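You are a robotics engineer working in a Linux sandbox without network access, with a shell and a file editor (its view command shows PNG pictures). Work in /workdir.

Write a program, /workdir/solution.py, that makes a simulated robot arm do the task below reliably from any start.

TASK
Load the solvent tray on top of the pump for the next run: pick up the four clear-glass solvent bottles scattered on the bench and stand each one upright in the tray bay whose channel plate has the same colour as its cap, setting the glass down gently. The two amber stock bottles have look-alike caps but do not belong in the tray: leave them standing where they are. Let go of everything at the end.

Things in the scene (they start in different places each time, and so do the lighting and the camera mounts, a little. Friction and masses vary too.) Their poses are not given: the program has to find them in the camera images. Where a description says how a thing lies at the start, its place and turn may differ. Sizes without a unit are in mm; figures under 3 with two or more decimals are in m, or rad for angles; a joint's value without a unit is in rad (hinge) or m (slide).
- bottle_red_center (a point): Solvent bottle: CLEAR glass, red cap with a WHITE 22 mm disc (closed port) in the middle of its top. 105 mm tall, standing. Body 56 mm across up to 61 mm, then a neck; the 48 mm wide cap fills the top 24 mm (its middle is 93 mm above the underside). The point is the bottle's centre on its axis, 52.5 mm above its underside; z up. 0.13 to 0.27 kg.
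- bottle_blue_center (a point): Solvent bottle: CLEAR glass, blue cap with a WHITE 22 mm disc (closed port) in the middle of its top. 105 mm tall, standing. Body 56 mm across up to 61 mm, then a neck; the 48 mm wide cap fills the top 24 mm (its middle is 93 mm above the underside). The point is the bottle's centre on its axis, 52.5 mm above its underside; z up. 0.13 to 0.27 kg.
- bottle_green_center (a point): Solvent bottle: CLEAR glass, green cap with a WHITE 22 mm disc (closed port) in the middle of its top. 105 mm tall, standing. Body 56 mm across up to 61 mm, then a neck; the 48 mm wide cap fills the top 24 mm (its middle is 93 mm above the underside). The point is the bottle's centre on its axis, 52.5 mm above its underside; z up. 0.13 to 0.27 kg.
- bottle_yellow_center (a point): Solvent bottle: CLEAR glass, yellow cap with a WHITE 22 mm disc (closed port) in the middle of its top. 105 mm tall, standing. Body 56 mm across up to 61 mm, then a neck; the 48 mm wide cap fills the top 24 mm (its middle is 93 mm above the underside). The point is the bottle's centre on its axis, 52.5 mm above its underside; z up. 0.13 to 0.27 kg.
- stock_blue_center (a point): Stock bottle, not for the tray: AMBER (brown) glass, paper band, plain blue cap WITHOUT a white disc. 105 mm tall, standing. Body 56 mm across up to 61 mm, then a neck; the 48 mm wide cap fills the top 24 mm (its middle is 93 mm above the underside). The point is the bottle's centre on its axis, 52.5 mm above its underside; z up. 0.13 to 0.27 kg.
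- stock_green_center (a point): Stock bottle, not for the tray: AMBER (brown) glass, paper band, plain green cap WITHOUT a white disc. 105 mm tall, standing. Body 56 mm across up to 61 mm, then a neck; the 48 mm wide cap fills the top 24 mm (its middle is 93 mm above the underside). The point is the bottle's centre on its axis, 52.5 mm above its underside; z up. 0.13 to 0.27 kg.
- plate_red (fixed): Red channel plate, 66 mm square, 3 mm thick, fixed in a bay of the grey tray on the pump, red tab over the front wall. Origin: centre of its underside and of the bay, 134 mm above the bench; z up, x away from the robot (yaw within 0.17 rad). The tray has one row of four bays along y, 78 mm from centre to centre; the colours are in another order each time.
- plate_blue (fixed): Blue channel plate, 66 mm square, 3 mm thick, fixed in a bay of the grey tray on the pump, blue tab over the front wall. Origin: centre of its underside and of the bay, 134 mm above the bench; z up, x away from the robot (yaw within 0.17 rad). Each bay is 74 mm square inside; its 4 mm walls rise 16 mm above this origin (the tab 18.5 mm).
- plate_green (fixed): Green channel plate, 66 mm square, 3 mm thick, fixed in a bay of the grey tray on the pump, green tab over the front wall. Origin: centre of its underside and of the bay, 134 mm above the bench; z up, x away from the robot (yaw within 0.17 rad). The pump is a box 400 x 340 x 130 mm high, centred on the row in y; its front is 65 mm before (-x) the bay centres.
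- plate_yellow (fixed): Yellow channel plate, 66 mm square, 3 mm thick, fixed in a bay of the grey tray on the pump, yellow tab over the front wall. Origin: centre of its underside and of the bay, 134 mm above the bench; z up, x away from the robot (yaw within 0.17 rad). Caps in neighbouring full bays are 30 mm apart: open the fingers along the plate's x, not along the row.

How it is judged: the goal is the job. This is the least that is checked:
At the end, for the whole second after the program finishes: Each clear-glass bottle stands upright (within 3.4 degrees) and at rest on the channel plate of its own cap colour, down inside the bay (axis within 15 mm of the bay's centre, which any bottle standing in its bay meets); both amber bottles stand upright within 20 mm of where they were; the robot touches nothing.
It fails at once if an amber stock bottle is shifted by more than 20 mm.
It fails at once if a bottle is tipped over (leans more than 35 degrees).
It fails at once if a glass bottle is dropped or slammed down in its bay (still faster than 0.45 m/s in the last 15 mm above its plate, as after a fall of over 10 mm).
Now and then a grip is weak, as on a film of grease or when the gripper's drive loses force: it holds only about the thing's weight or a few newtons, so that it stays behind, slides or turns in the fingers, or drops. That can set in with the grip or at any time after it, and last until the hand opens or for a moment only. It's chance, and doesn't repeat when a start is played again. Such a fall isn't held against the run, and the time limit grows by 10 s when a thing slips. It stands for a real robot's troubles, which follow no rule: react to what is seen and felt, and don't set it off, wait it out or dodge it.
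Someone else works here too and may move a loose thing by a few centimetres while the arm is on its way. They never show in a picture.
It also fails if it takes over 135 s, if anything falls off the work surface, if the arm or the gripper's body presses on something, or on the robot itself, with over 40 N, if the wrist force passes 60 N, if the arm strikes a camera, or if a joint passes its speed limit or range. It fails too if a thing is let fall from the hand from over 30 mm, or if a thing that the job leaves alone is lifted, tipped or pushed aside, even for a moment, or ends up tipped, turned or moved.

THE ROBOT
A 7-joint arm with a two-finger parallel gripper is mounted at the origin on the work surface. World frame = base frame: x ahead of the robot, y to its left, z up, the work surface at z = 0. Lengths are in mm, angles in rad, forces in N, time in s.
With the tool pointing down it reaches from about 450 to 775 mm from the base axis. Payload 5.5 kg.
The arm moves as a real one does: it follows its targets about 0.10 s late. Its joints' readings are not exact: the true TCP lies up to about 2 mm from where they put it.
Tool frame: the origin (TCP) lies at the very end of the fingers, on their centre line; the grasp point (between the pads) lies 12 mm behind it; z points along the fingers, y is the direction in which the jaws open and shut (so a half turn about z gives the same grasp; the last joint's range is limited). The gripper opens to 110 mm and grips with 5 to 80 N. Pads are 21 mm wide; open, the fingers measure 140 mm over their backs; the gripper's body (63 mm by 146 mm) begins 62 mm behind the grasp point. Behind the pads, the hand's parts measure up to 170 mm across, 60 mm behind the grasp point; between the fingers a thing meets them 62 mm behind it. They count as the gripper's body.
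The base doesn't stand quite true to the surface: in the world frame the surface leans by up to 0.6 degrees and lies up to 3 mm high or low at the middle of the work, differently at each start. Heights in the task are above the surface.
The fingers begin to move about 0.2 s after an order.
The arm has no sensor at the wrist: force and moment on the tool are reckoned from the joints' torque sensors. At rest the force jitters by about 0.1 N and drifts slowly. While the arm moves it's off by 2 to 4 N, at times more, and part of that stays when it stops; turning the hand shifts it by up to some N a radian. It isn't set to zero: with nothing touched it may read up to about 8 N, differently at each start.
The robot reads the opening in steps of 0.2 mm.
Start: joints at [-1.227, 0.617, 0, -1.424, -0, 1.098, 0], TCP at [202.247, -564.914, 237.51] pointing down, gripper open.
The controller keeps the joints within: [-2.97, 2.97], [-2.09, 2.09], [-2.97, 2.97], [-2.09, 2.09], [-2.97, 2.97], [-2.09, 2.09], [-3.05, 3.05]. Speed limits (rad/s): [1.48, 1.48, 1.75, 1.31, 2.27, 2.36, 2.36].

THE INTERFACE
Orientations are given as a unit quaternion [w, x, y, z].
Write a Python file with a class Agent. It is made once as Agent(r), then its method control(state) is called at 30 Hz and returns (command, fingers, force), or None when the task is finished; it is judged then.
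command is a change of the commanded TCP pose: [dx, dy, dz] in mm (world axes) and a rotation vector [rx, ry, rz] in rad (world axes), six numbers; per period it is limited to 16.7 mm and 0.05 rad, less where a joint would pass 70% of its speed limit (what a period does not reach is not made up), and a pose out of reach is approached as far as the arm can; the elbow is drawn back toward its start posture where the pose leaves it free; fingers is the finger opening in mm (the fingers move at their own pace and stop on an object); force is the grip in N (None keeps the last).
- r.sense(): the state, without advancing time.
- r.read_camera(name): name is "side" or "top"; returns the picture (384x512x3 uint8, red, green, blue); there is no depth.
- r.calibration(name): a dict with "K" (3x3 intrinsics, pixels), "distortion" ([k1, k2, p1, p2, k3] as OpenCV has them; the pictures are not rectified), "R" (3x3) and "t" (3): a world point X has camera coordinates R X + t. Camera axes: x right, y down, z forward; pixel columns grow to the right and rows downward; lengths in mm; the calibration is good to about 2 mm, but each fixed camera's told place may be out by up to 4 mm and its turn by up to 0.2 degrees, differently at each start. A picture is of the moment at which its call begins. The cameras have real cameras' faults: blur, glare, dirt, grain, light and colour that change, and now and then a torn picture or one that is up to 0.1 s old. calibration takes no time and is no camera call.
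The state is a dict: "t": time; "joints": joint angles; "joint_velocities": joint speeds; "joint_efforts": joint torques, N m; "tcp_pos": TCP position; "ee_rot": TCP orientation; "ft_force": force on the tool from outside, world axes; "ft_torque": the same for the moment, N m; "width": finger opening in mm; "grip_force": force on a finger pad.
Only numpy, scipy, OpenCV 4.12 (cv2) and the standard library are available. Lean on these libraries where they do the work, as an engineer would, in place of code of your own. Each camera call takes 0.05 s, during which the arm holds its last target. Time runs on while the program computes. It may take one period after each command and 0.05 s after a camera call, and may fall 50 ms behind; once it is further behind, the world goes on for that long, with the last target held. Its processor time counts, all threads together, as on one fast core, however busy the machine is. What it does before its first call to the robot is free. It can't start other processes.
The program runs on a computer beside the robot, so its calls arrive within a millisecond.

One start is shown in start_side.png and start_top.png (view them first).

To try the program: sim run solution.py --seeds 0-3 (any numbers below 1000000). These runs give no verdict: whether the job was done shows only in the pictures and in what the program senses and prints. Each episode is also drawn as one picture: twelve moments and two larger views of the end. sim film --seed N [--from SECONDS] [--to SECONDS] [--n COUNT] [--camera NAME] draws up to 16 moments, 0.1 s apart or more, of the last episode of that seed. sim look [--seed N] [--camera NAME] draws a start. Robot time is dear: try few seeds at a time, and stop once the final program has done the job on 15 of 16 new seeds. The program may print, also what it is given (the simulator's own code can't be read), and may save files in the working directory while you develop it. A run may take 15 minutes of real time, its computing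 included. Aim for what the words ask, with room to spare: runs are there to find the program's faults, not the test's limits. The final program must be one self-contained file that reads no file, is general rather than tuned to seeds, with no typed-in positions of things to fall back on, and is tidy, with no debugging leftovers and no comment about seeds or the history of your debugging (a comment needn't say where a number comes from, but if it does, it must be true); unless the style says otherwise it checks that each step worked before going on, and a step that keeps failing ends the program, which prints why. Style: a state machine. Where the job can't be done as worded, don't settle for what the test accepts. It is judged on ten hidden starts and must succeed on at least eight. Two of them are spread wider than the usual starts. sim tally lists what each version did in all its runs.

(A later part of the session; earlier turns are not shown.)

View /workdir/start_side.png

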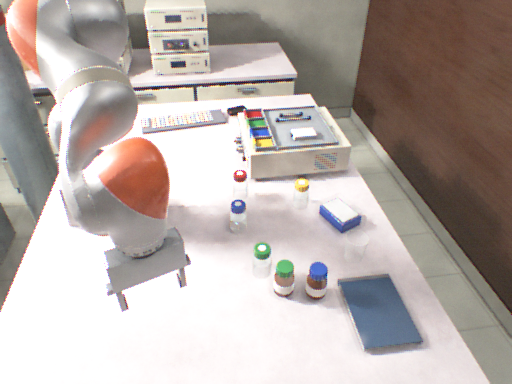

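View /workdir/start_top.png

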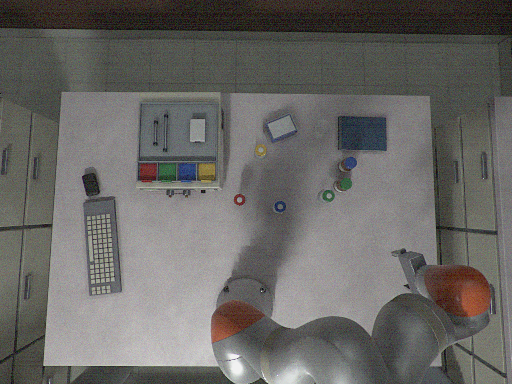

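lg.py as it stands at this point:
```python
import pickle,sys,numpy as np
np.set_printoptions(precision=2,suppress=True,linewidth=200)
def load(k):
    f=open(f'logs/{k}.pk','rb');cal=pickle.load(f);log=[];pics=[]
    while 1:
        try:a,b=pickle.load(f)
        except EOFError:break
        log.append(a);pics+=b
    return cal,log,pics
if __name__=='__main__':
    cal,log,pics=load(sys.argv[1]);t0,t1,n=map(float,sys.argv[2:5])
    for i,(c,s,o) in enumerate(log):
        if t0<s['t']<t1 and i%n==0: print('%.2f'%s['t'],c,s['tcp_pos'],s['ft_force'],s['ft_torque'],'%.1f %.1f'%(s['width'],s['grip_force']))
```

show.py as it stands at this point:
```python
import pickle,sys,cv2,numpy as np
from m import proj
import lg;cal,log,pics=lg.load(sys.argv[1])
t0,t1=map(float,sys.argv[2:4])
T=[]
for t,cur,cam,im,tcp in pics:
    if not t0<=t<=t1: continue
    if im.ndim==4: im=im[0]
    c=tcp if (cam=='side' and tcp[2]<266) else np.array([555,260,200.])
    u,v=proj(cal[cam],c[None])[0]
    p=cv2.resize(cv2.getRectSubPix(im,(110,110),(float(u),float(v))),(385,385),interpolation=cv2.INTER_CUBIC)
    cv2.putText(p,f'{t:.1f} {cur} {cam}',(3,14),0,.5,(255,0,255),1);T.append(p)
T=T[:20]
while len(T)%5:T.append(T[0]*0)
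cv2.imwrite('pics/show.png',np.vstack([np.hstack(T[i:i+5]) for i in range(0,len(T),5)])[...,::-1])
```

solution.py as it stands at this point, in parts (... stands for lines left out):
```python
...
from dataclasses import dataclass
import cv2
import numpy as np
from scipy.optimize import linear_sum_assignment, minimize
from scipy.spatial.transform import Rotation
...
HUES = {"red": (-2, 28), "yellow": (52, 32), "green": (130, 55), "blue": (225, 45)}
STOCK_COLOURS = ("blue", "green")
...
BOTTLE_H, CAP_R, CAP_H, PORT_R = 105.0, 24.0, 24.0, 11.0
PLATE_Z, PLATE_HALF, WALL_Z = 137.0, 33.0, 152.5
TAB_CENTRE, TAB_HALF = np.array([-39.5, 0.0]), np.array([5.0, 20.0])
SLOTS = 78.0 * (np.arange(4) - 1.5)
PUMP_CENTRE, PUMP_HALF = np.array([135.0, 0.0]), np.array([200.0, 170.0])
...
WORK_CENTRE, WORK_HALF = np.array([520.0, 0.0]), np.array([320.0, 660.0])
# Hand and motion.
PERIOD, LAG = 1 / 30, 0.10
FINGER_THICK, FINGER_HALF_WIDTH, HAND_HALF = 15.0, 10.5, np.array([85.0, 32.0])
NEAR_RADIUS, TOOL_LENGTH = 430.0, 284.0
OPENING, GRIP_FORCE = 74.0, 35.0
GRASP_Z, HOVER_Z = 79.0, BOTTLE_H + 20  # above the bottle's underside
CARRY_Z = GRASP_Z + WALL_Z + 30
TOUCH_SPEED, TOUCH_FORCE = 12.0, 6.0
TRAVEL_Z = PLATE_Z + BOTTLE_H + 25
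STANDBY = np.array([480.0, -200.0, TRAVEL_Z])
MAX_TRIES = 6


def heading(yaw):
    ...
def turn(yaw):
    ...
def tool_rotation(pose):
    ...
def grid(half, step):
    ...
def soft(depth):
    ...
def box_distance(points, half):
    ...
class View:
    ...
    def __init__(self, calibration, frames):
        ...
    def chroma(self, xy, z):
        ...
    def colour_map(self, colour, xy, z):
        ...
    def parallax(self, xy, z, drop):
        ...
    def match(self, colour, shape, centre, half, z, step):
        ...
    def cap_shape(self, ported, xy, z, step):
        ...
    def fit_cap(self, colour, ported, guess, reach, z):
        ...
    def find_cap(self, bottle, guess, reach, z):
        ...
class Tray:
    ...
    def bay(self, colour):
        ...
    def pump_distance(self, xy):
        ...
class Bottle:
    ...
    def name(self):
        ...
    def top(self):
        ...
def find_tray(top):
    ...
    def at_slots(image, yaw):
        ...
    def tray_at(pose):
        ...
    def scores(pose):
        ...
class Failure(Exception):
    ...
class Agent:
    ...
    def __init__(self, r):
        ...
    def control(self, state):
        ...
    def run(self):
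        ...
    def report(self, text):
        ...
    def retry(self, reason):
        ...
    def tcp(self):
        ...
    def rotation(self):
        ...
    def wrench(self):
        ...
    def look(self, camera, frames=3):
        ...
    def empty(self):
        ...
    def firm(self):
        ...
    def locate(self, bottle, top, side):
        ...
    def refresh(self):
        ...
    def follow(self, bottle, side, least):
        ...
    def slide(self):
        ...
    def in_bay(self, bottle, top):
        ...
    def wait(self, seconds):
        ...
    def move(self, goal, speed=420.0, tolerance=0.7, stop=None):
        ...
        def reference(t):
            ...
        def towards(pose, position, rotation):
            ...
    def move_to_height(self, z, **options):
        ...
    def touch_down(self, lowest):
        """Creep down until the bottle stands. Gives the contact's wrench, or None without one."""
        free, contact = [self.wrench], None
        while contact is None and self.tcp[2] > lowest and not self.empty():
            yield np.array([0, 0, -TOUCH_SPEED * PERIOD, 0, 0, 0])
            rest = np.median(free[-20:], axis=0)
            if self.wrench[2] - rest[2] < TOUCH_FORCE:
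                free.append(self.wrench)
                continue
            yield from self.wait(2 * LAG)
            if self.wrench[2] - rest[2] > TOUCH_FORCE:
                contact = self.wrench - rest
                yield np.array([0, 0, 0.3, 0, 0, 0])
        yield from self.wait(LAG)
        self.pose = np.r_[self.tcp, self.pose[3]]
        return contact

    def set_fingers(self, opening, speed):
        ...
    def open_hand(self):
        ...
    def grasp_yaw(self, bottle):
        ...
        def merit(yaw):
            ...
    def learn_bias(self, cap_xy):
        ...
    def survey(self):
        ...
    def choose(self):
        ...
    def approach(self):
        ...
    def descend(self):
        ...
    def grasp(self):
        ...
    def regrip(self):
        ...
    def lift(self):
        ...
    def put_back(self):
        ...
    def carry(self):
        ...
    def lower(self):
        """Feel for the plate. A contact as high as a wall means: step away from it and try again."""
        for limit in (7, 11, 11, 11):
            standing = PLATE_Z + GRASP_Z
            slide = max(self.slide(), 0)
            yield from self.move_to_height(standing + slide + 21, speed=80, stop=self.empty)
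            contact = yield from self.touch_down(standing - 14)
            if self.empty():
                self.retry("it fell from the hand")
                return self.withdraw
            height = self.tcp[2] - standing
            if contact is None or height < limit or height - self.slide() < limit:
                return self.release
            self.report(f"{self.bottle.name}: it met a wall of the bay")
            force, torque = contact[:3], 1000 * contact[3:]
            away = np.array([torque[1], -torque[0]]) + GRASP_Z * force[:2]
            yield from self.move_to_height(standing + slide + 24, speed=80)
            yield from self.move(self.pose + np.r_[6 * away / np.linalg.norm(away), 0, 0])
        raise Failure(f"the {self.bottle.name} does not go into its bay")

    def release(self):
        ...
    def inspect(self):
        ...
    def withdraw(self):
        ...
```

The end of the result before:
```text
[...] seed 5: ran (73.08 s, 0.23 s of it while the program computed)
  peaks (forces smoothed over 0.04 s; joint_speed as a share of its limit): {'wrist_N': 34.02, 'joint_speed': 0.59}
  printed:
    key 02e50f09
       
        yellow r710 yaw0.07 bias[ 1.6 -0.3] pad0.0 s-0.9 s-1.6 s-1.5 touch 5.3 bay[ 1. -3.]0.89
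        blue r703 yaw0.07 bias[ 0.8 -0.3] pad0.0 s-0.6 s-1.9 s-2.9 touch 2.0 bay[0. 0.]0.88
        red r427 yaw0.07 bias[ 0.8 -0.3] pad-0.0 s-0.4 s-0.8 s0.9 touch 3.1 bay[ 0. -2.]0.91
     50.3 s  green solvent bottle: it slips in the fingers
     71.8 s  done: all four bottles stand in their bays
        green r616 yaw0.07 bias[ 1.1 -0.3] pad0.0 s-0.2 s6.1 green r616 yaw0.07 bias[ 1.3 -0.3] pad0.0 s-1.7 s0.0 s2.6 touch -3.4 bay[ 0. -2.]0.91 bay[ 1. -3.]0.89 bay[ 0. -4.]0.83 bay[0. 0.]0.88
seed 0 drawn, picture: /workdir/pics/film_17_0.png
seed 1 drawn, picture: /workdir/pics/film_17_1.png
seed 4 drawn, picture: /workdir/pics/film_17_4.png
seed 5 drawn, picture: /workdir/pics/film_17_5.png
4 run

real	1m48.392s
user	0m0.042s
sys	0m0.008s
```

```bash
cd /workdir; python3 lg.py 034601e7 4.5 9.5 4; echo; python3 lg.py 02e50f09 47.5 56 4; echo; python3 - <<'E'
import lg,numpy as np
for k in('02176728','029ce583','02e50f09'):
    c,log,p=lg.load(k)
    f=np.array([s['ft_force'][2] for _,s,_ in log]); i=f.argmax()
    print(k,[(round(f[j],1),round(log[j][1]['tcp_pos'][2],2)) for j in range(i-6,i+10)])
E
python3 show.py 02e50f09 46 62
```

View /workdir/pics/show.png

```text
4.73 grasp [ 626.02 -123.7    78.97] [ 3.58  2.04 -5.49] [ 0.3  -0.87 -0.15] 74.1 0.0
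4.87 grasp [ 626.01 -123.69   78.95] [ 3.47  2.05 -5.39] [ 0.29 -0.87 -0.13] 71.0 0.0
5.00 grasp [ 626.03 -123.71   78.95] [ 3.4   2.15 -5.44] [ 0.3  -0.87 -0.15] 62.2 0.0
5.13 grasp [ 626.01 -123.72   78.97] [ 3.43  2.02 -5.45] [ 0.29 -0.86 -0.14] 53.0 0.0
5.27 grasp [ 626.   -123.72   78.94] [ 3.22  1.79 -4.72] [ 0.27 -0.8  -0.12] 47.5 35.0
5.40 grasp [ 625.99 -123.71   78.92] [ 3.09  1.95 -4.94] [ 0.26 -0.79 -0.12] 47.5 35.0
5.53 grasp [ 626.02 -123.73   78.93] [ 3.25  1.64 -5.11] [ 0.24 -0.83 -0.12] 47.7 19.9
5.67 grasp [ 626.04 -123.7    78.98] [ 3.26  1.67 -4.85] [ 0.25 -0.84 -0.12] 47.7 19.8
5.80 regrip [ 626.01 -123.75   78.93] [ 3.19  1.74 -5.  ] [ 0.24 -0.83 -0.12] 47.7 19.8
5.93 regrip [ 626.01 -123.71   78.93] [ 3.43  1.8  -4.85] [ 0.24 -0.82 -0.12] 50.1 0.0
6.07 regrip [ 626.03 -123.71   78.97] [ 3.49  1.73 -4.73] [ 0.24 -0.82 -0.11] 67.7 0.0
6.20 regrip [ 626.01 -123.7    78.95] [ 3.53  1.78 -4.84] [ 0.25 -0.84 -0.13] 73.5 0.0
6.33 regrip [ 625.95 -123.73   79.54] [ 4.25  2.6  -6.4 ] [ 0.39 -0.97 -0.18] 73.9 0.0
6.47 regrip [ 625.85 -123.66   88.64] [ 3.08  2.56 -6.57] [ 0.39 -0.82 -0.17] 74.1 0.0
6.60 regrip [ 626.07 -123.68  105.68] [ 4.15  1.23 -4.99] [ 0.16 -0.98 -0.12] 74.1 0.0
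6.73 regrip [ 626.22 -123.79  120.29] [ 4.06  1.78 -4.4 ] [ 0.24 -1.01 -0.13] 74.1 0.0
6.87 approach [ 626.08 -123.73  124.56] [ 3.06  3.85 -6.15] [ 0.59 -0.85 -0.23] 74.1 0.0
7.15 approach [ 625.89 -123.64  125.15] [ 3.08  3.14 -5.53] [ 0.49 -0.8  -0.19] 74.1 0.0
7.28 approach [ 625.93 -123.69  125.13] [ 3.69  3.34 -5.66] [ 0.49 -0.89 -0.19] 74.1 0.0
7.57 descend [ 625.97 -123.72  125.03] [ 3.86  2.88 -5.69] [ 0.43 -0.94 -0.19] 74.1 0.0
7.70 descend [ 625.99 -123.71  123.96] [ 4.58  3.29 -5.78] [ 0.49 -1.09 -0.21] 74.1 0.0
7.83 descend [ 625.99 -123.72  120.66] [ 4.29  2.65 -4.07] [ 0.4  -0.96 -0.17] 74.1 0.0
7.97 descend [ 625.97 -123.74  115.43] [ 3.51  1.72 -4.37] [ 0.24 -0.83 -0.12] 74.1 0.0
8.10 descend [ 625.92 -123.73  108.86] [ 4.67  3.29 -4.87] [ 0.48 -1.01 -0.2 ] 74.1 0.0
8.23 descend [ 625.94 -123.71  101.72] [ 3.12  1.29 -3.99] [ 0.16 -0.72 -0.1 ] 74.1 0.0
8.37 descend [ 625.96 -123.69   94.55] [ 4.46  1.68 -5.44] [ 0.24 -1.02 -0.13] 74.1 0.0
8.50 descend [ 625.96 -123.69   88.08] [ 4.87  3.48 -5.17] [ 0.53 -1.06 -0.23] 74.1 0.0
8.63 descend [ 625.93 -123.67   82.95] [ 3.27  1.93 -5.59] [ 0.28 -0.81 -0.14] 74.1 0.0
8.77 descend [ 625.9  -123.71   79.82] [ 4.68  2.41 -5.88] [ 0.35 -1.06 -0.16] 74.1 0.0
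9.05 grasp [ 626.02 -123.69   78.95] [ 3.64  2.35 -4.89] [ 0.36 -0.87 -0.16] 74.1 0.0
9.18 grasp [ 626.04 -123.71   78.96] [ 3.54  2.39 -4.71] [ 0.37 -0.86 -0.16] 74.1 0.0
9.32 grasp [ 626.   -123.67   78.91] [ 3.63  2.42 -4.7 ] [ 0.37 -0.86 -0.16] 69.0 0.0
9.45 grasp [ 626.02 -123.68   78.94] [ 3.64  2.4  -4.78] [ 0.35 -0.85 -0.15] 59.9 0.0

47.58 grasp [ 407.86 -462.36   78.93] [ 1.8  -1.99 -0.55] [-0.58 -0.62  0.56] 74.1 0.0
47.72 grasp [ 407.86 -462.37   78.94] [ 1.85 -2.04 -0.39] [-0.59 -0.59  0.54] 66.8 0.0
47.85 grasp [ 407.82 -462.35   78.92] [ 1.66 -1.97 -0.39] [-0.56 -0.59  0.53] 57.7 0.0
47.98 grasp [ 407.85 -462.35   78.93] [ 1.59 -1.73 -0.32] [-0.56 -0.56  0.52] 48.2 0.0
48.12 grasp [ 407.85 -462.36   78.94] [ 1.79 -2.18 -0.35] [-0.59 -0.6   0.52] 47.5 35.0
48.25 grasp [ 407.86 -462.42   78.97] [ 1.69 -2.01 -0.43] [-0.58 -0.6   0.54] 47.5 35.0
48.38 grasp [ 407.86 -462.39   78.95] [ 1.8  -2.16 -0.39] [-0.62 -0.59  0.55] 47.5 35.0
48.67 lift [ 407.81 -462.42   78.96] [ 1.52 -2.53 -0.59] [-0.74 -0.51  0.56] 47.5 35.0
48.80 lift [ 407.75 -462.22   81.51] [ 1.59 -3.95 -2.81] [-1.17 -0.59  0.84] 47.5 35.0
48.93 lift [ 407.88 -462.39   86.77] [ 1.23 -5.44 -1.3 ] [-1.55 -0.55  1.02] 47.5 35.0
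49.22 lift [ 407.76 -462.31   88.36] [ 0.84 -3.28 -4.63] [-0.77 -0.53  0.63] 47.3 35.0
49.35 lift [ 407.72 -462.2    96.97] [ 1.87 -4.47 -4.01] [-1.24 -0.69  0.92] 47.3 35.0
49.48 lift [ 407.79 -462.34  117.01] [ 1.58 -3.3  -4.16] [-0.83 -0.71  0.73] 47.3 35.0
49.62 lift [ 407.93 -462.46  145.31] [ 0.21 -3.04 -2.6 ] [-0.85 -0.16  0.51] 47.3 35.0
49.75 lift [ 407.94 -462.5   177.67] [ 0.34 -2.8  -1.21] [-0.87 -0.2   0.53] 47.3 35.0
49.88 lift [ 407.92 -462.47  209.74] [ 0.2  -2.61 -0.79] [-0.81 -0.11  0.46] 47.3 35.0
50.02 lift [ 407.87 -462.42  237.05] [ 1.22 -4.41 -1.41] [-1.2  -0.55  0.85] 47.3 35.0
50.15 lift [ 407.85 -462.38  255.19] [ 2.08 -3.01 -1.39] [-0.73 -0.97  0.78] 47.3 35.0
50.28 put_back [ 407.78 -462.28  261.11] [ 0.79 -4.81 -1.51] [-1.41 -0.37  0.89] 47.3 35.0
50.57 put_back [ 407.8  -462.28  260.02] [ 2.59 -4.75 -0.59] [-1.33 -0.99  1.09] 47.3 35.0
50.70 put_back [ 407.86 -462.48  245.88] [ 1.39 -3.69 -0.35] [-1.07 -0.6   0.8 ] 47.3 35.0
50.83 put_back [ 407.88 -462.44  219.38] [ 0.93 -3.92 -1.05] [-1.14 -0.31  0.73] 47.3 35.0
50.97 put_back [ 407.84 -462.35  186.15] [ 1.66 -4.09 -1.93] [-1.17 -0.64  0.87] 47.3 35.0
51.10 put_back [ 407.75 -462.25  152.46] [ 2.37 -5.44 -2.75] [-1.63 -0.89  1.2 ] 47.3 35.0
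51.23 put_back [ 407.68 -462.2   124.88] [ 1.59 -3.18 -3.35] [-0.84 -0.55  0.66] 47.3 35.0
51.37 put_back [ 407.58 -462.06  109.75] [ 1.05 -3.63 -5.82] [-0.84 -0.7   0.72] 47.3 35.0
51.50 put_back [ 407.79 -462.31  106.84] [ 2.   -3.61 -2.36] [-1.01 -0.78  0.83] 47.3 35.0
51.63 put_back [ 407.85 -462.41  105.4 ] [ 2.13 -2.29 -0.88] [-0.77 -0.57  0.64] 47.3 35.0
51.77 put_back [ 407.86 -462.4   103.8 ] [ 1.98 -2.57 -1.21] [-0.88 -0.56  0.68] 47.3 35.0
51.90 put_back [ 407.85 -462.35  102.18] [ 0.81 -2.82 -2.31] [-0.81 -0.4   0.58] 47.3 35.0
52.03 put_back [ 407.83 -462.39  100.59] [ 0.83 -3.09 -2.11] [-0.91 -0.38  0.63] 47.3 35.0
52.17 put_back [ 407.84 -462.39   98.99] [ 0.87 -3.65 -1.14] [-1.15 -0.19  0.68] 47.3 35.0
52.30 put_back [ 407.86 -462.37   97.4 ] [ 1.56 -4.12 -2.25] [-1.18 -0.58  0.85] 47.3 35.0
52.43 put_back [ 407.85 -462.41   95.8 ] [ 1.99 -5.44 -2.18] [-1.58 -0.74  1.11] 47.3 35.0
52.57 put_back [ 407.87 -462.42   94.22] [ 1.17 -4.3  -1.53] [-1.27 -0.38  0.79] 47.3 35.0
52.70 put_back [ 407.88 -462.37   92.59] [ 1.1  -3.44 -1.46] [-1.08 -0.35  0.7 ] 47.3 35.0
52.83 put_back [ 407.83 -462.41   91.  ] [ 0.72 -4.18 -1.07] [-1.37 -0.14  0.76] 47.3 35.0
52.97 put_back [ 407.84 -462.39   89.4 ] [ 0.7  -4.08 -3.06] [-1.04 -0.51  0.74] 47.3 35.0
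53.10 put_back [ 407.88 -462.4    87.82] [ 2.05 -3.61 -2.16] [-1.02 -0.76  0.84] 47.3 35.0
53.23 put_back [ 407.84 -462.39   86.19] [ 1.37 -3.96 -0.5 ] [-1.33 -0.3   0.8 ] 47.3 35.0
53.37 put_back [ 407.84 -462.4    84.58] [ 2.34 -3.43 -1.06] [-1.1  -0.69  0.85] 47.3 35.0
53.50 put_back [ 408.23 -462.82   84.21] [-0.21 -0.7  32.27] [-0.74  0.4   0.83] 47.3 35.0
53.63 put_back [ 408.26 -462.93   84.17] [-0.76 -0.57 32.86] [-0.73  0.62  0.77] 47.3 35.0
53.77 regrip [ 408.24 -462.91   84.28] [ 0.31 -2.28 25.77] [-1.12  0.39  0.82] 47.3 35.0
53.90 regrip [ 408.2  -462.92   84.24] [ 0.29 -2.58 25.83] [-1.19  0.48  0.8 ] 47.3 35.0
54.03 regrip [ 407.9  -462.45   83.49] [ 1.37 -3.99 -0.05] [-1.25 -0.4   0.82] 57.7 0.0
54.17 regrip [ 407.92 -462.43   83.41] [ 1.25 -3.93  0.09] [-1.2  -0.35  0.77] 72.4 0.0
54.30 regrip [ 407.9  -462.44   83.43] [ 1.08 -3.82  0.05] [-1.2  -0.3   0.73] 73.9 0.0
54.43 regrip [ 407.85 -462.44   87.25] [ 0.52 -4.38 -2.83] [-1.23 -0.29  0.75] 74.1 0.0
54.57 regrip [ 408.13 -462.73  101.25] [ 1.34 -3.57 -1.45] [-0.96 -0.54  0.72] 74.1 0.0
54.70 regrip [ 408.37 -462.99  117.05] [-0.49 -3.19  0.68] [-0.88  0.05  0.43] 74.1 0.0
54.83 regrip [ 408.43 -463.06  124.07] [ 2.22 -2.92 -0.81] [-0.72 -0.91  0.74] 74.1 0.0
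55.12 approach [ 408.22 -462.81  125.15] [ 1.31 -3.73 -1.69] [-0.98 -0.64  0.76] 74.1 0.0
55.25 approach [ 408.13 -462.4   125.12] [ 1.76 -3.99 -1.49] [-1.12 -0.73  0.87] 74.1 0.0
55.53 descend [ 408.05 -462.34  125.04] [ 1.41 -3.86 -1.43] [-0.99 -0.71  0.81] 74.1 0.0
55.67 descend [ 408.03 -462.37  124.4 ] [ 1.6  -3.78 -0.41] [-1.06 -0.65  0.8 ] 74.1 0.0
55.80 descend [ 408.09 -462.34  121.69] [ 1.61 -4.51 -0.53] [-1.27 -0.59  0.9 ] 74.1 0.0
55.93 descend [ 408.08 -462.33  116.88] [ 1.42 -3.52 -0.07] [-1.06 -0.54  0.76] 74.1 0.0

02176728 [(np.float64(-1.1), np.float64(215.06)), (np.float64(18.8), np.float64(214.84)), (np.float64(26.7), np.float64(214.77)), (np.float64(32.4), np.float64(214.72)), (np.float64(33.9), np.float64(214.71)), (np.float64(34.3), np.float64(214.71)), (np.float64(34.8), np.float64(214.7)), (np.float64(34.8), np.float64(214.7)), (np.float64(34.6), np.float64(214.7)), (np.float64(31.1), np.float64(214.73)), (np.float64(28.5), np.float64(214.75)), (np.float64(27.5), np.float64(214.76)), (np.float64(27.3), np.float64(214.76)), (np.float64(27.1), np.float64(214.76)), (np.float64(27.2), np.float64(214.77)), (np.float64(27.1), np.float64(214.77))]
029ce583 [(np.float64(-2.3), np.float64(216.18)), (np.float64(-3.1), np.float64(215.79)), (np.float64(13.1), np.float64(215.39)), (np.float64(23.8), np.float64(215.3)), (np.float64(28.7), np.float64(215.23)), (np.float64(30.2), np.float64(215.24)), (np.float64(30.7), np.float64(215.24)), (np.float64(30.4), np.float64(215.25)), (np.float64(30.5), np.float64(215.22)), (np.float64(30.5), np.float64(215.27)), (np.float64(27.0), np.float64(215.29)), (np.float64(24.3), np.float64(215.31)), (np.float64(23.2), np.float64(215.31)), (np.float64(22.8), np.float64(215.3)), (np.float64(22.7), np.float64(215.33)), (np.float64(22.5), np.float64(215.29))]
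02e50f09 [(np.float64(4.2), np.float64(213.34)), (np.float64(4.1), np.float64(212.95)), (np.float64(20.4), np.float64(212.63)), (np.float64(28.8), np.float64(212.55)), (np.float64(32.7), np.float64(212.51)), (np.float64(33.8), np.float64(212.52)), (np.float64(34.1), np.float64(212.5)), (np.float64(34.0), np.float64(212.52)), (np.float64(33.9), np.float64(212.5)), (np.float64(33.8), np.float64(212.51)), (np.float64(30.5), np.float64(212.53)), (np.float64(28.2), np.float64(212.57)), (np.float64(27.4), np.float64(212.6)), (np.float64(27.1), np.float64(212.53)), (np.float64(27.1), np.float64(212.54)), (np.float64(27.0), np.float64(212.55))]
```

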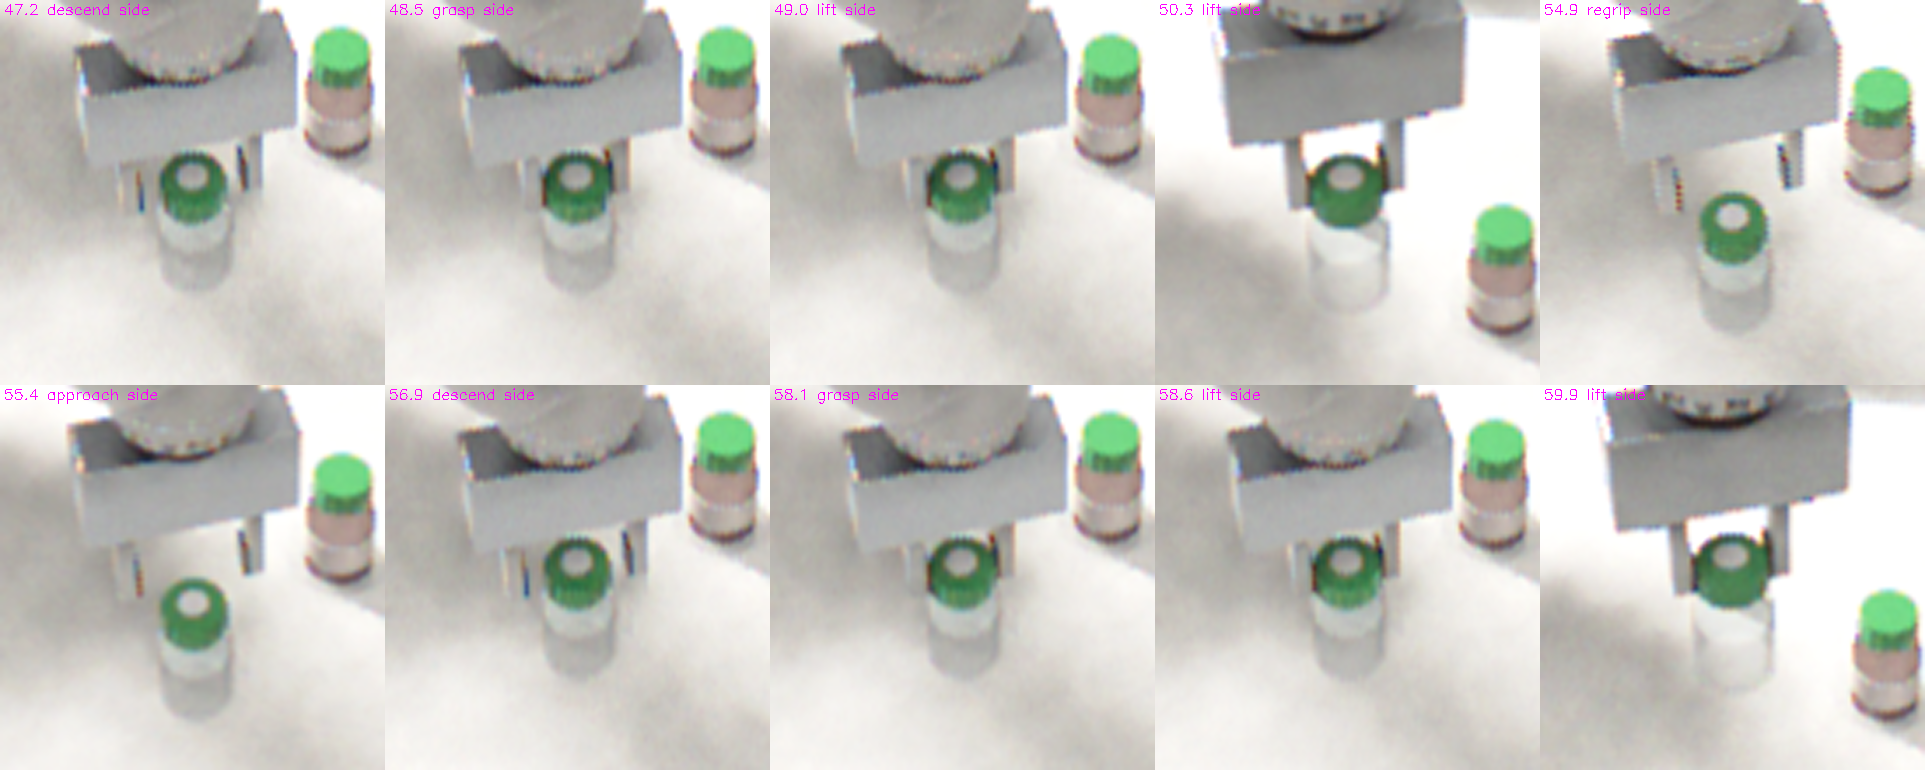

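```bash
cd /workdir; python3 lg.py 02e50f09 64.5 66.6 2; python3 - <<'E'
s=open('solution.py').read()
s=s.replace('''            yield from self.wait(2 * LAG)
            if self.wrench[2] - rest[2] > TOUCH_FORCE:
                contact = self.wrench - rest
                yield np.array([0, 0, 0.3, 0, 0, 0])
''','''            yield ease
            yield from self.wait(2 * LAG)
            if self.wrench[2] - rest[2] > TOUCH_FORCE:
                contact = self.wrench - rest
                yield ease
''').replace('''        free, contact = [self.wrench], None
''','''        ease = np.array([0, 0, TOUCH_SPEED * LAG / 2, 0, 0, 0])  # half the way still under order
        free, contact = [self.wrench], None
''').replace("TOUCH_FORCE = 12.0, 6.0","TOUCH_FORCE = 10.0, 6.0").replace("(7, 11, 11, 11)","(8, 11, 11, 11)")
open('solution.py','w').write(s)
E
cat solution.py devtail.py > dev.py; time sim run dev.py --seeds 20-27
```

```text
64.55 lower [582.42 138.64 230.75] [ 0.83 -2.9  -0.49] [-1.02 -0.09  0.57] 47.5 35.0
64.62 lower [582.44 138.67 229.98] [ 1.23 -2.43 -0.83] [-0.79 -0.3   0.54] 47.5 35.0
64.68 lower [582.42 138.65 229.16] [ 1.52 -2.87 -1.18] [-0.89 -0.45  0.66] 47.5 35.0
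64.75 lower [582.43 138.64 228.38] [ 0.35 -2.6  -0.79] [-0.86 -0.04  0.47] 47.5 35.0
64.82 lower [582.39 138.66 227.53] [ 2.28 -3.28 -1.51] [-0.97 -0.79  0.85] 47.5 35.0
64.88 lower [582.43 138.64 226.77] [ 2.78 -3.65 -1.17] [-1.14 -0.79  0.92] 47.5 35.0
64.95 lower [582.41 138.63 225.95] [ 2.38 -2.5  -0.61] [-0.84 -0.63  0.71] 47.5 35.0
65.02 lower [582.42 138.65 225.16] [ 0.91 -2.44 -0.22] [-0.84 -0.13  0.49] 47.5 35.0
65.08 lower [582.41 138.66 224.36] [ 2.55 -2.91 -0.64] [-0.95 -0.72  0.8 ] 47.5 35.0
65.15 lower [582.42 138.64 223.57] [ 2.84 -3.44 -0.74] [-1.1  -0.8   0.92] 47.5 35.0
65.22 lower [582.43 138.65 222.76] [ 2.92 -3.74 -0.71] [-1.23 -0.79  0.98] 47.5 35.0
65.28 lower [582.4  138.65 221.93] [ 2.71 -3.87 -1.26] [-1.19 -0.81  0.97] 47.5 35.0
65.35 lower [582.4  138.68 221.15] [ 2.09 -3.52 -1.74] [-1.05 -0.72  0.85] 47.5 35.0
65.42 lower [582.47 138.65 220.49] [ 1.93 -3.81  3.13] [-1.09 -0.75  0.9 ] 47.5 35.0
65.48 lower [582.48 138.66 219.71] [ 0.81 -4.64  2.85] [-1.38 -0.48  0.96] 47.5 35.0
65.55 lower [582.49 138.69 218.93] [ 0.41 -3.49  2.92] [-1.02 -0.36  0.72] 47.5 35.0
65.62 lower [582.5  138.65 218.17] [-0.29 -3.31  3.26] [-1.   -0.08  0.59] 47.5 35.0
65.68 lower [582.5  138.68 217.35] [ 0.11 -3.45  3.13] [-1.01 -0.17  0.65] 47.5 35.0
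65.75 lower [582.5  138.68 216.53] [ 0.31 -3.64  2.97] [-1.11 -0.31  0.75] 47.5 35.0
65.82 lower [582.52 138.72 215.76] [ 1.55 -3.18  2.79] [-0.95 -0.7   0.84] 47.5 35.0
65.88 lower [582.49 138.69 214.96] [ 0.39 -3.29  4.17] [-1.1  -0.16  0.69] 47.5 35.0
65.95 lower [582.49 138.7  214.15] [-0.08 -2.19  3.96] [-0.79  0.01  0.46] 47.5 35.0
66.02 lower [582.48 138.72 213.34] [ 0.5  -2.94  4.22] [-1.02 -0.17  0.66] 47.5 35.0
66.08 lower [582.49 138.72 212.63] [-1.8  -3.52 20.43] [-1.26  0.2   0.72] 47.5 35.0
66.15 lower [582.73 138.77 212.51] [-5.11 -4.95 32.72] [-1.67  0.99  0.67] 47.5 35.0
66.22 lower [582.89 138.76 212.5 ] [-5.2  -4.94 34.09] [-1.63  0.91  0.7 ] 47.5 35.0
66.28 lower [582.91 138.77 212.5 ] [-4.95 -5.1  33.91] [-1.62  0.82  0.73] 47.5 35.0
66.35 lower [582.88 138.76 212.53] [-4.35 -4.85 30.47] [-1.49  0.59  0.72] 47.5 35.0
66.42 release [582.88 138.81 212.6 ] [-3.53 -4.63 27.41] [-1.44  0.46  0.73] 47.5 35.0
66.48 release [582.85 138.8  212.54] [-3.47 -4.58 27.07] [-1.46  0.46  0.72] 47.5 35.0
66.55 release [582.85 138.77 212.55] [-3.46 -4.79 26.98] [-1.49  0.46  0.74] 47.5 35.0
seed 20: ran (66.85 s, 0.13 s of it while the program computed)
  peaks (forces smoothed over 0.04 s; joint_speed as a share of its limit): {'wrist_N': 20.41, 'joint_speed': 0.56}; upsets: ['bottle_red was moved 26 mm at 1.5 s']
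  printed:
    key 041a45fc
       
        blue r583 yaw-0.12 bias[1.1 0.4] pad-0.0 s-0.9 s-0.8 s2.1 touch -2.8 bay[ 0. -2.]0.90
        green r661 yaw-0.57 bias[0.9 1. ] pad0.4 s1.0 s0.5 s0.4 touch -4.6 bay[0. 0.]0.91
        yellow r522 yaw-0.12 bias[1.3 1.3] pad0.3 s-0.5 s0.3 s1.3 touch -2.1 bay[0. 0.]0.93
     65.5 s  done: all four bottles stand in their bays
        red r488 yaw-0.12 bias[1. 1.] pad-0.2 s-0.3 s-1.1 s2.7 touch -2.1 bay[0. 1.]0.86 bay[0. 0.]0.92 bay[0. 0.]0.91 bay[ 0. -2.]0.90
seed 21: ran (73.41 s, 0.16 s of it while the program computed)
  peaks (forces smoothed over 0.04 s; joint_speed as a share of its limit): {'wrist_N': 18.26, 'joint_speed': 0.53}
  printed:
    key 034c922c
       
      6.4 s  green solvent bottle: it slips in the fingers
     11.3 s  green solvent bottle: it has been moved
        green r533 yaw0.10 bias[-3.5 -1. ] pad0.0 s0.2 green r535 yaw0.10 bias[-4.9 -1.1] pad0.0 s0.4 s2.1 s-1.7 touch -2.4 bay[-1. -4.]0.87
        yellow r661 yaw0.10 bias[-4.1 -1. ] pad-0.0 s-1.1 s-1.2 s0.3 touch -2.2 bay[-1.  0.]0.91
        blue r431 yaw0.10 bias[-3.9 -1. ] pad0.0 s-0.7 s0.1 s-1.0 touch -3.8 bay[0. 0.]0.86
     72.1 s  done: all four bottles stand in their bays
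        red r550 yaw0.10 bias[-4.1 -1. ] pad0.0 s0.0 s1.9 s1.8 touch -0.8 bay[0. 0.]0.83 bay[-1.  0.]0.91 bay[-1. -4.]0.87 bay[0. 0.]0.86
seed 22: ran (65.45 s, 0.13 s of it while the program computed)
  peaks (forces smoothed over 0.04 s; joint_speed as a share of its limit): {'wrist_N': 18.42, 'joint_speed': 0.51}
  printed:
    key 01d22eab
       
        yellow r710 yaw0.03 bias[1.  0.5] pad-0.0 s-1.5 s-0.0 s0.5 touch -1.7 bay[-1. -3.]0.93
        green r482 yaw0.03 bias[1.5 0.5] pad0.0 s-0.1 s0.5 s-0.1 touch -2.2 bay[-1. -3.]0.92
        blue r425 yaw0.03 bias[0.9 0.4] pad0.0 s-0.4 s-1.5 s0.3 touch -1.4 bay[ 0. -2.]0.90
     64.2 s  done: all four bottles stand in their bays
        red r579 yaw0.03 bias[0.9 0.4] pad-0.0 s0.8 s0.4 s0.1 touch -1.1 bay[-1.  0.]0.90 bay[ 0. -2.]0.94 bay[-1. -2.]0.88 bay[ 0. -1.]0.89
seed 23: ran (68.01 s, 0.12 s of it while the program computed)
  peaks (forces smoothed over 0.04 s; joint_speed as a share of its limit): {'wrist_N': 25.82, 'joint_speed': 0.51}; upsets: ['bottle_red was moved 27 mm at 2.1 s']
  printed:
    key 03a03750
       
        green r711 yaw0.15 bias[0.2 1.3] pad0.0 s1.3 s0.0 s-4.6 touch -4.1 bay[ 0. -1.]0.90
        blue r558 yaw0.15 bias[0.8 1.4] pad0.0 s-0.9 s-0.1 s-3.4 touch -2.5 bay[1. 0.]0.89
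        yellow r510 yaw0.15 bias[0.2 1.3] pad0.0 s-0.6 s-5.2 s1.0 touch -1.2 bay[0. 0.]0.92
     66.7 s  done: all four bottles stand in their bays
        red r669 yaw0.15 bias[-0.5  1.2] pad0.0 s0.2 s-0.6 s-0.8 touch -9.8 bay[-1.  1.]0.88 bay[0. 0.]0.91 bay[ 0. -1.]0.90 bay[1. 0.]0.89
seed 24: ran (64.12 s, 0.18 s of it while the program computed)
  peaks (forces smoothed over 0.04 s; joint_speed as a share of its limit): {'wrist_N': 21.92, 'joint_speed': 0.51}; upsets: ['bottle_red was moved 35 mm at 17.2 s']
  printed:
    key 024341c7
       
        green r591 yaw0.14 bias[ 2.3 -2.5] pad0.0 s-0.0 s0.3 s3.6 touch 7.0 bay[-2. -4.]0.87
     17.9 s  red solvent bottle: it has been moved
        red r633 yaw0.14 bias[ 1.9 -2.5] pad0.0 s-0.4 s0.7 s5.0 touch 3.6 bay[-2. -1.]0.88
        blue r506 yaw0.14 bias[ 2.3 -2.5] pad0.0 s0.5 s1.5 s3.3 touch 3.0 bay[-2. -1.]0.85
     62.8 s  done: all four bottles stand in their bays
        yellow r635 yaw0.14 bias[ 2.5 -2.4] pad0.0 s0.1 s0.4 s3.3 touch 3.9 bay[-2. -1.]0.88 bay[-1. -2.]0.80 bay[-2. -4.]0.88 bay[-2. -1.]0.84
seed 25: ran (64.89 s, 0.14 s of it while the program computed)
  peaks (forces smoothed over 0.04 s; joint_speed as a share of its limit): {'wrist_N': 18.8, 'joint_speed': 0.56}
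  printed:
    key 024c0181
       
        yellow r710 yaw-0.10 bias[2.9 1. ] pad0.0 s0.3 s-0.7 s-4.4 touch -2.6 bay[-3. -6.]0.91
        red r443 yaw-0.10 bias[2.8 1. ] pad0.0 s-0.9 s-2.6 s-3.9 touch -2.8 bay[-2. -2.]0.89
        blue r603 yaw-0.10 bias[3.5 1. ] pad-0.0 s-0.3 s-1.3 s-3.6 touch -0.5 bay[-1. -2.]0.85
     63.6 s  done: all four bottles stand in their bays
        green r563 yaw0.30 bias[3.2 0.2] pad-0.6 s-0.4 s-2.1 s-0.7 touch -0.9 bay[-2. -2.]0.89 bay[-3. -6.]0.92 bay[-2. -2.]0.81 bay[-1. -2.]0.86
seed 26: ran (64.5 s, 0.18 s of it while the program computed)
  peaks (forces smoothed over 0.04 s; joint_speed as a share of its limit): {'wrist_N': 14.0, 'joint_speed': 0.53}
  printed:
    key 030f00ef
       
        red r595 yaw-0.02 bias[ 4.8 -0.7] pad0.0 s-0.6 s-1.3 s-1.6 touch -1.6 bay[ 0. -5.]0.90
        blue r460 yaw-0.02 bias[ 4.8 -0.7] pad-0.0 s-0.0 s-0.8 s-1.4 touch -1.6 bay[ 0. -4.]0.89
        green r647 yaw-0.02 bias[ 5.1 -0.7] pad-0.0 s-0.8 s-0.1 s4.6 touch -0.7 bay[ 0. -1.]0.88
     63.2 s  done: all four bottles stand in their bays
        yellow r509 yaw-0.02 bias[ 5.1 -0.7] pad0.0 s0.3 s0.8 s1.6 touch -1.7 bay[ 0. -5.]0.90 bay[ 1. -3.]0.79 bay[ 0. -1.]0.88 bay[ 0. -4.]0.88
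seed 27: ran (69.03 s, 0.23 s of it while the program computed)
  peaks (forces smoothed over 0.04 s; joint_speed as a share of its limit): {'wrist_N': 22.51, 'joint_speed': 0.58}; upsets: ['bottle_red was moved 32 mm at 1.7 s']
  printed:
    key 02f349d3
       
      5.8 s  green solvent bottle: the grip is not firm
        green r523 yaw-0.02 bias[-3.2  0.5] pad0.0 green r523 yaw-0.02 bias[-2.3  0.5] pad-0.0 s-1.3 s-1.7 s-1.5 touch 3.0 bay[0. 0.]0.93
        yellow r499 yaw-0.02 bias[-2.7  0.5] pad0.0 s0.1 s1.5 s3.4 touch 5.2 bay[-1.  1.]0.95
        blue r661 yaw-0.02 bias[-3.   0.5] pad0.0 s0.3 s0.3 s-1.2 touch 2.7 bay[-1.  1.]0.93
     67.7 s  done: all four bottles stand in their bays
        red r476 yaw-0.02 bias[-3.   0.5] pad0.0 s0.1 s1.0 s1.2 touch -5.4 bay[0. 1.]0.93 bay[-1.  1.]0.95 bay[0. 0.]0.93 bay[-1.  1.]0.94
seed 20 drawn, picture: /workdir/pics/film_25_20.png
seed 21 drawn, picture: /workdir/pics/film_25_21.png
seed 22 drawn, picture: /workdir/pics/film_25_22.png
seed 23 drawn, picture: /workdir/pics/film_25_23.png
seed 24 drawn, picture: /workdir/pics/film_25_24.png
seed 25 drawn, picture: /workdir/pics/film_25_25.png
seed 26 drawn, picture: /workdir/pics/film_25_26.png
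seed 27 drawn, picture: /workdir/pics/film_25_27.png
8 run

real	3m22.641s
user	0m0.031s
sys	0m0.004s
```

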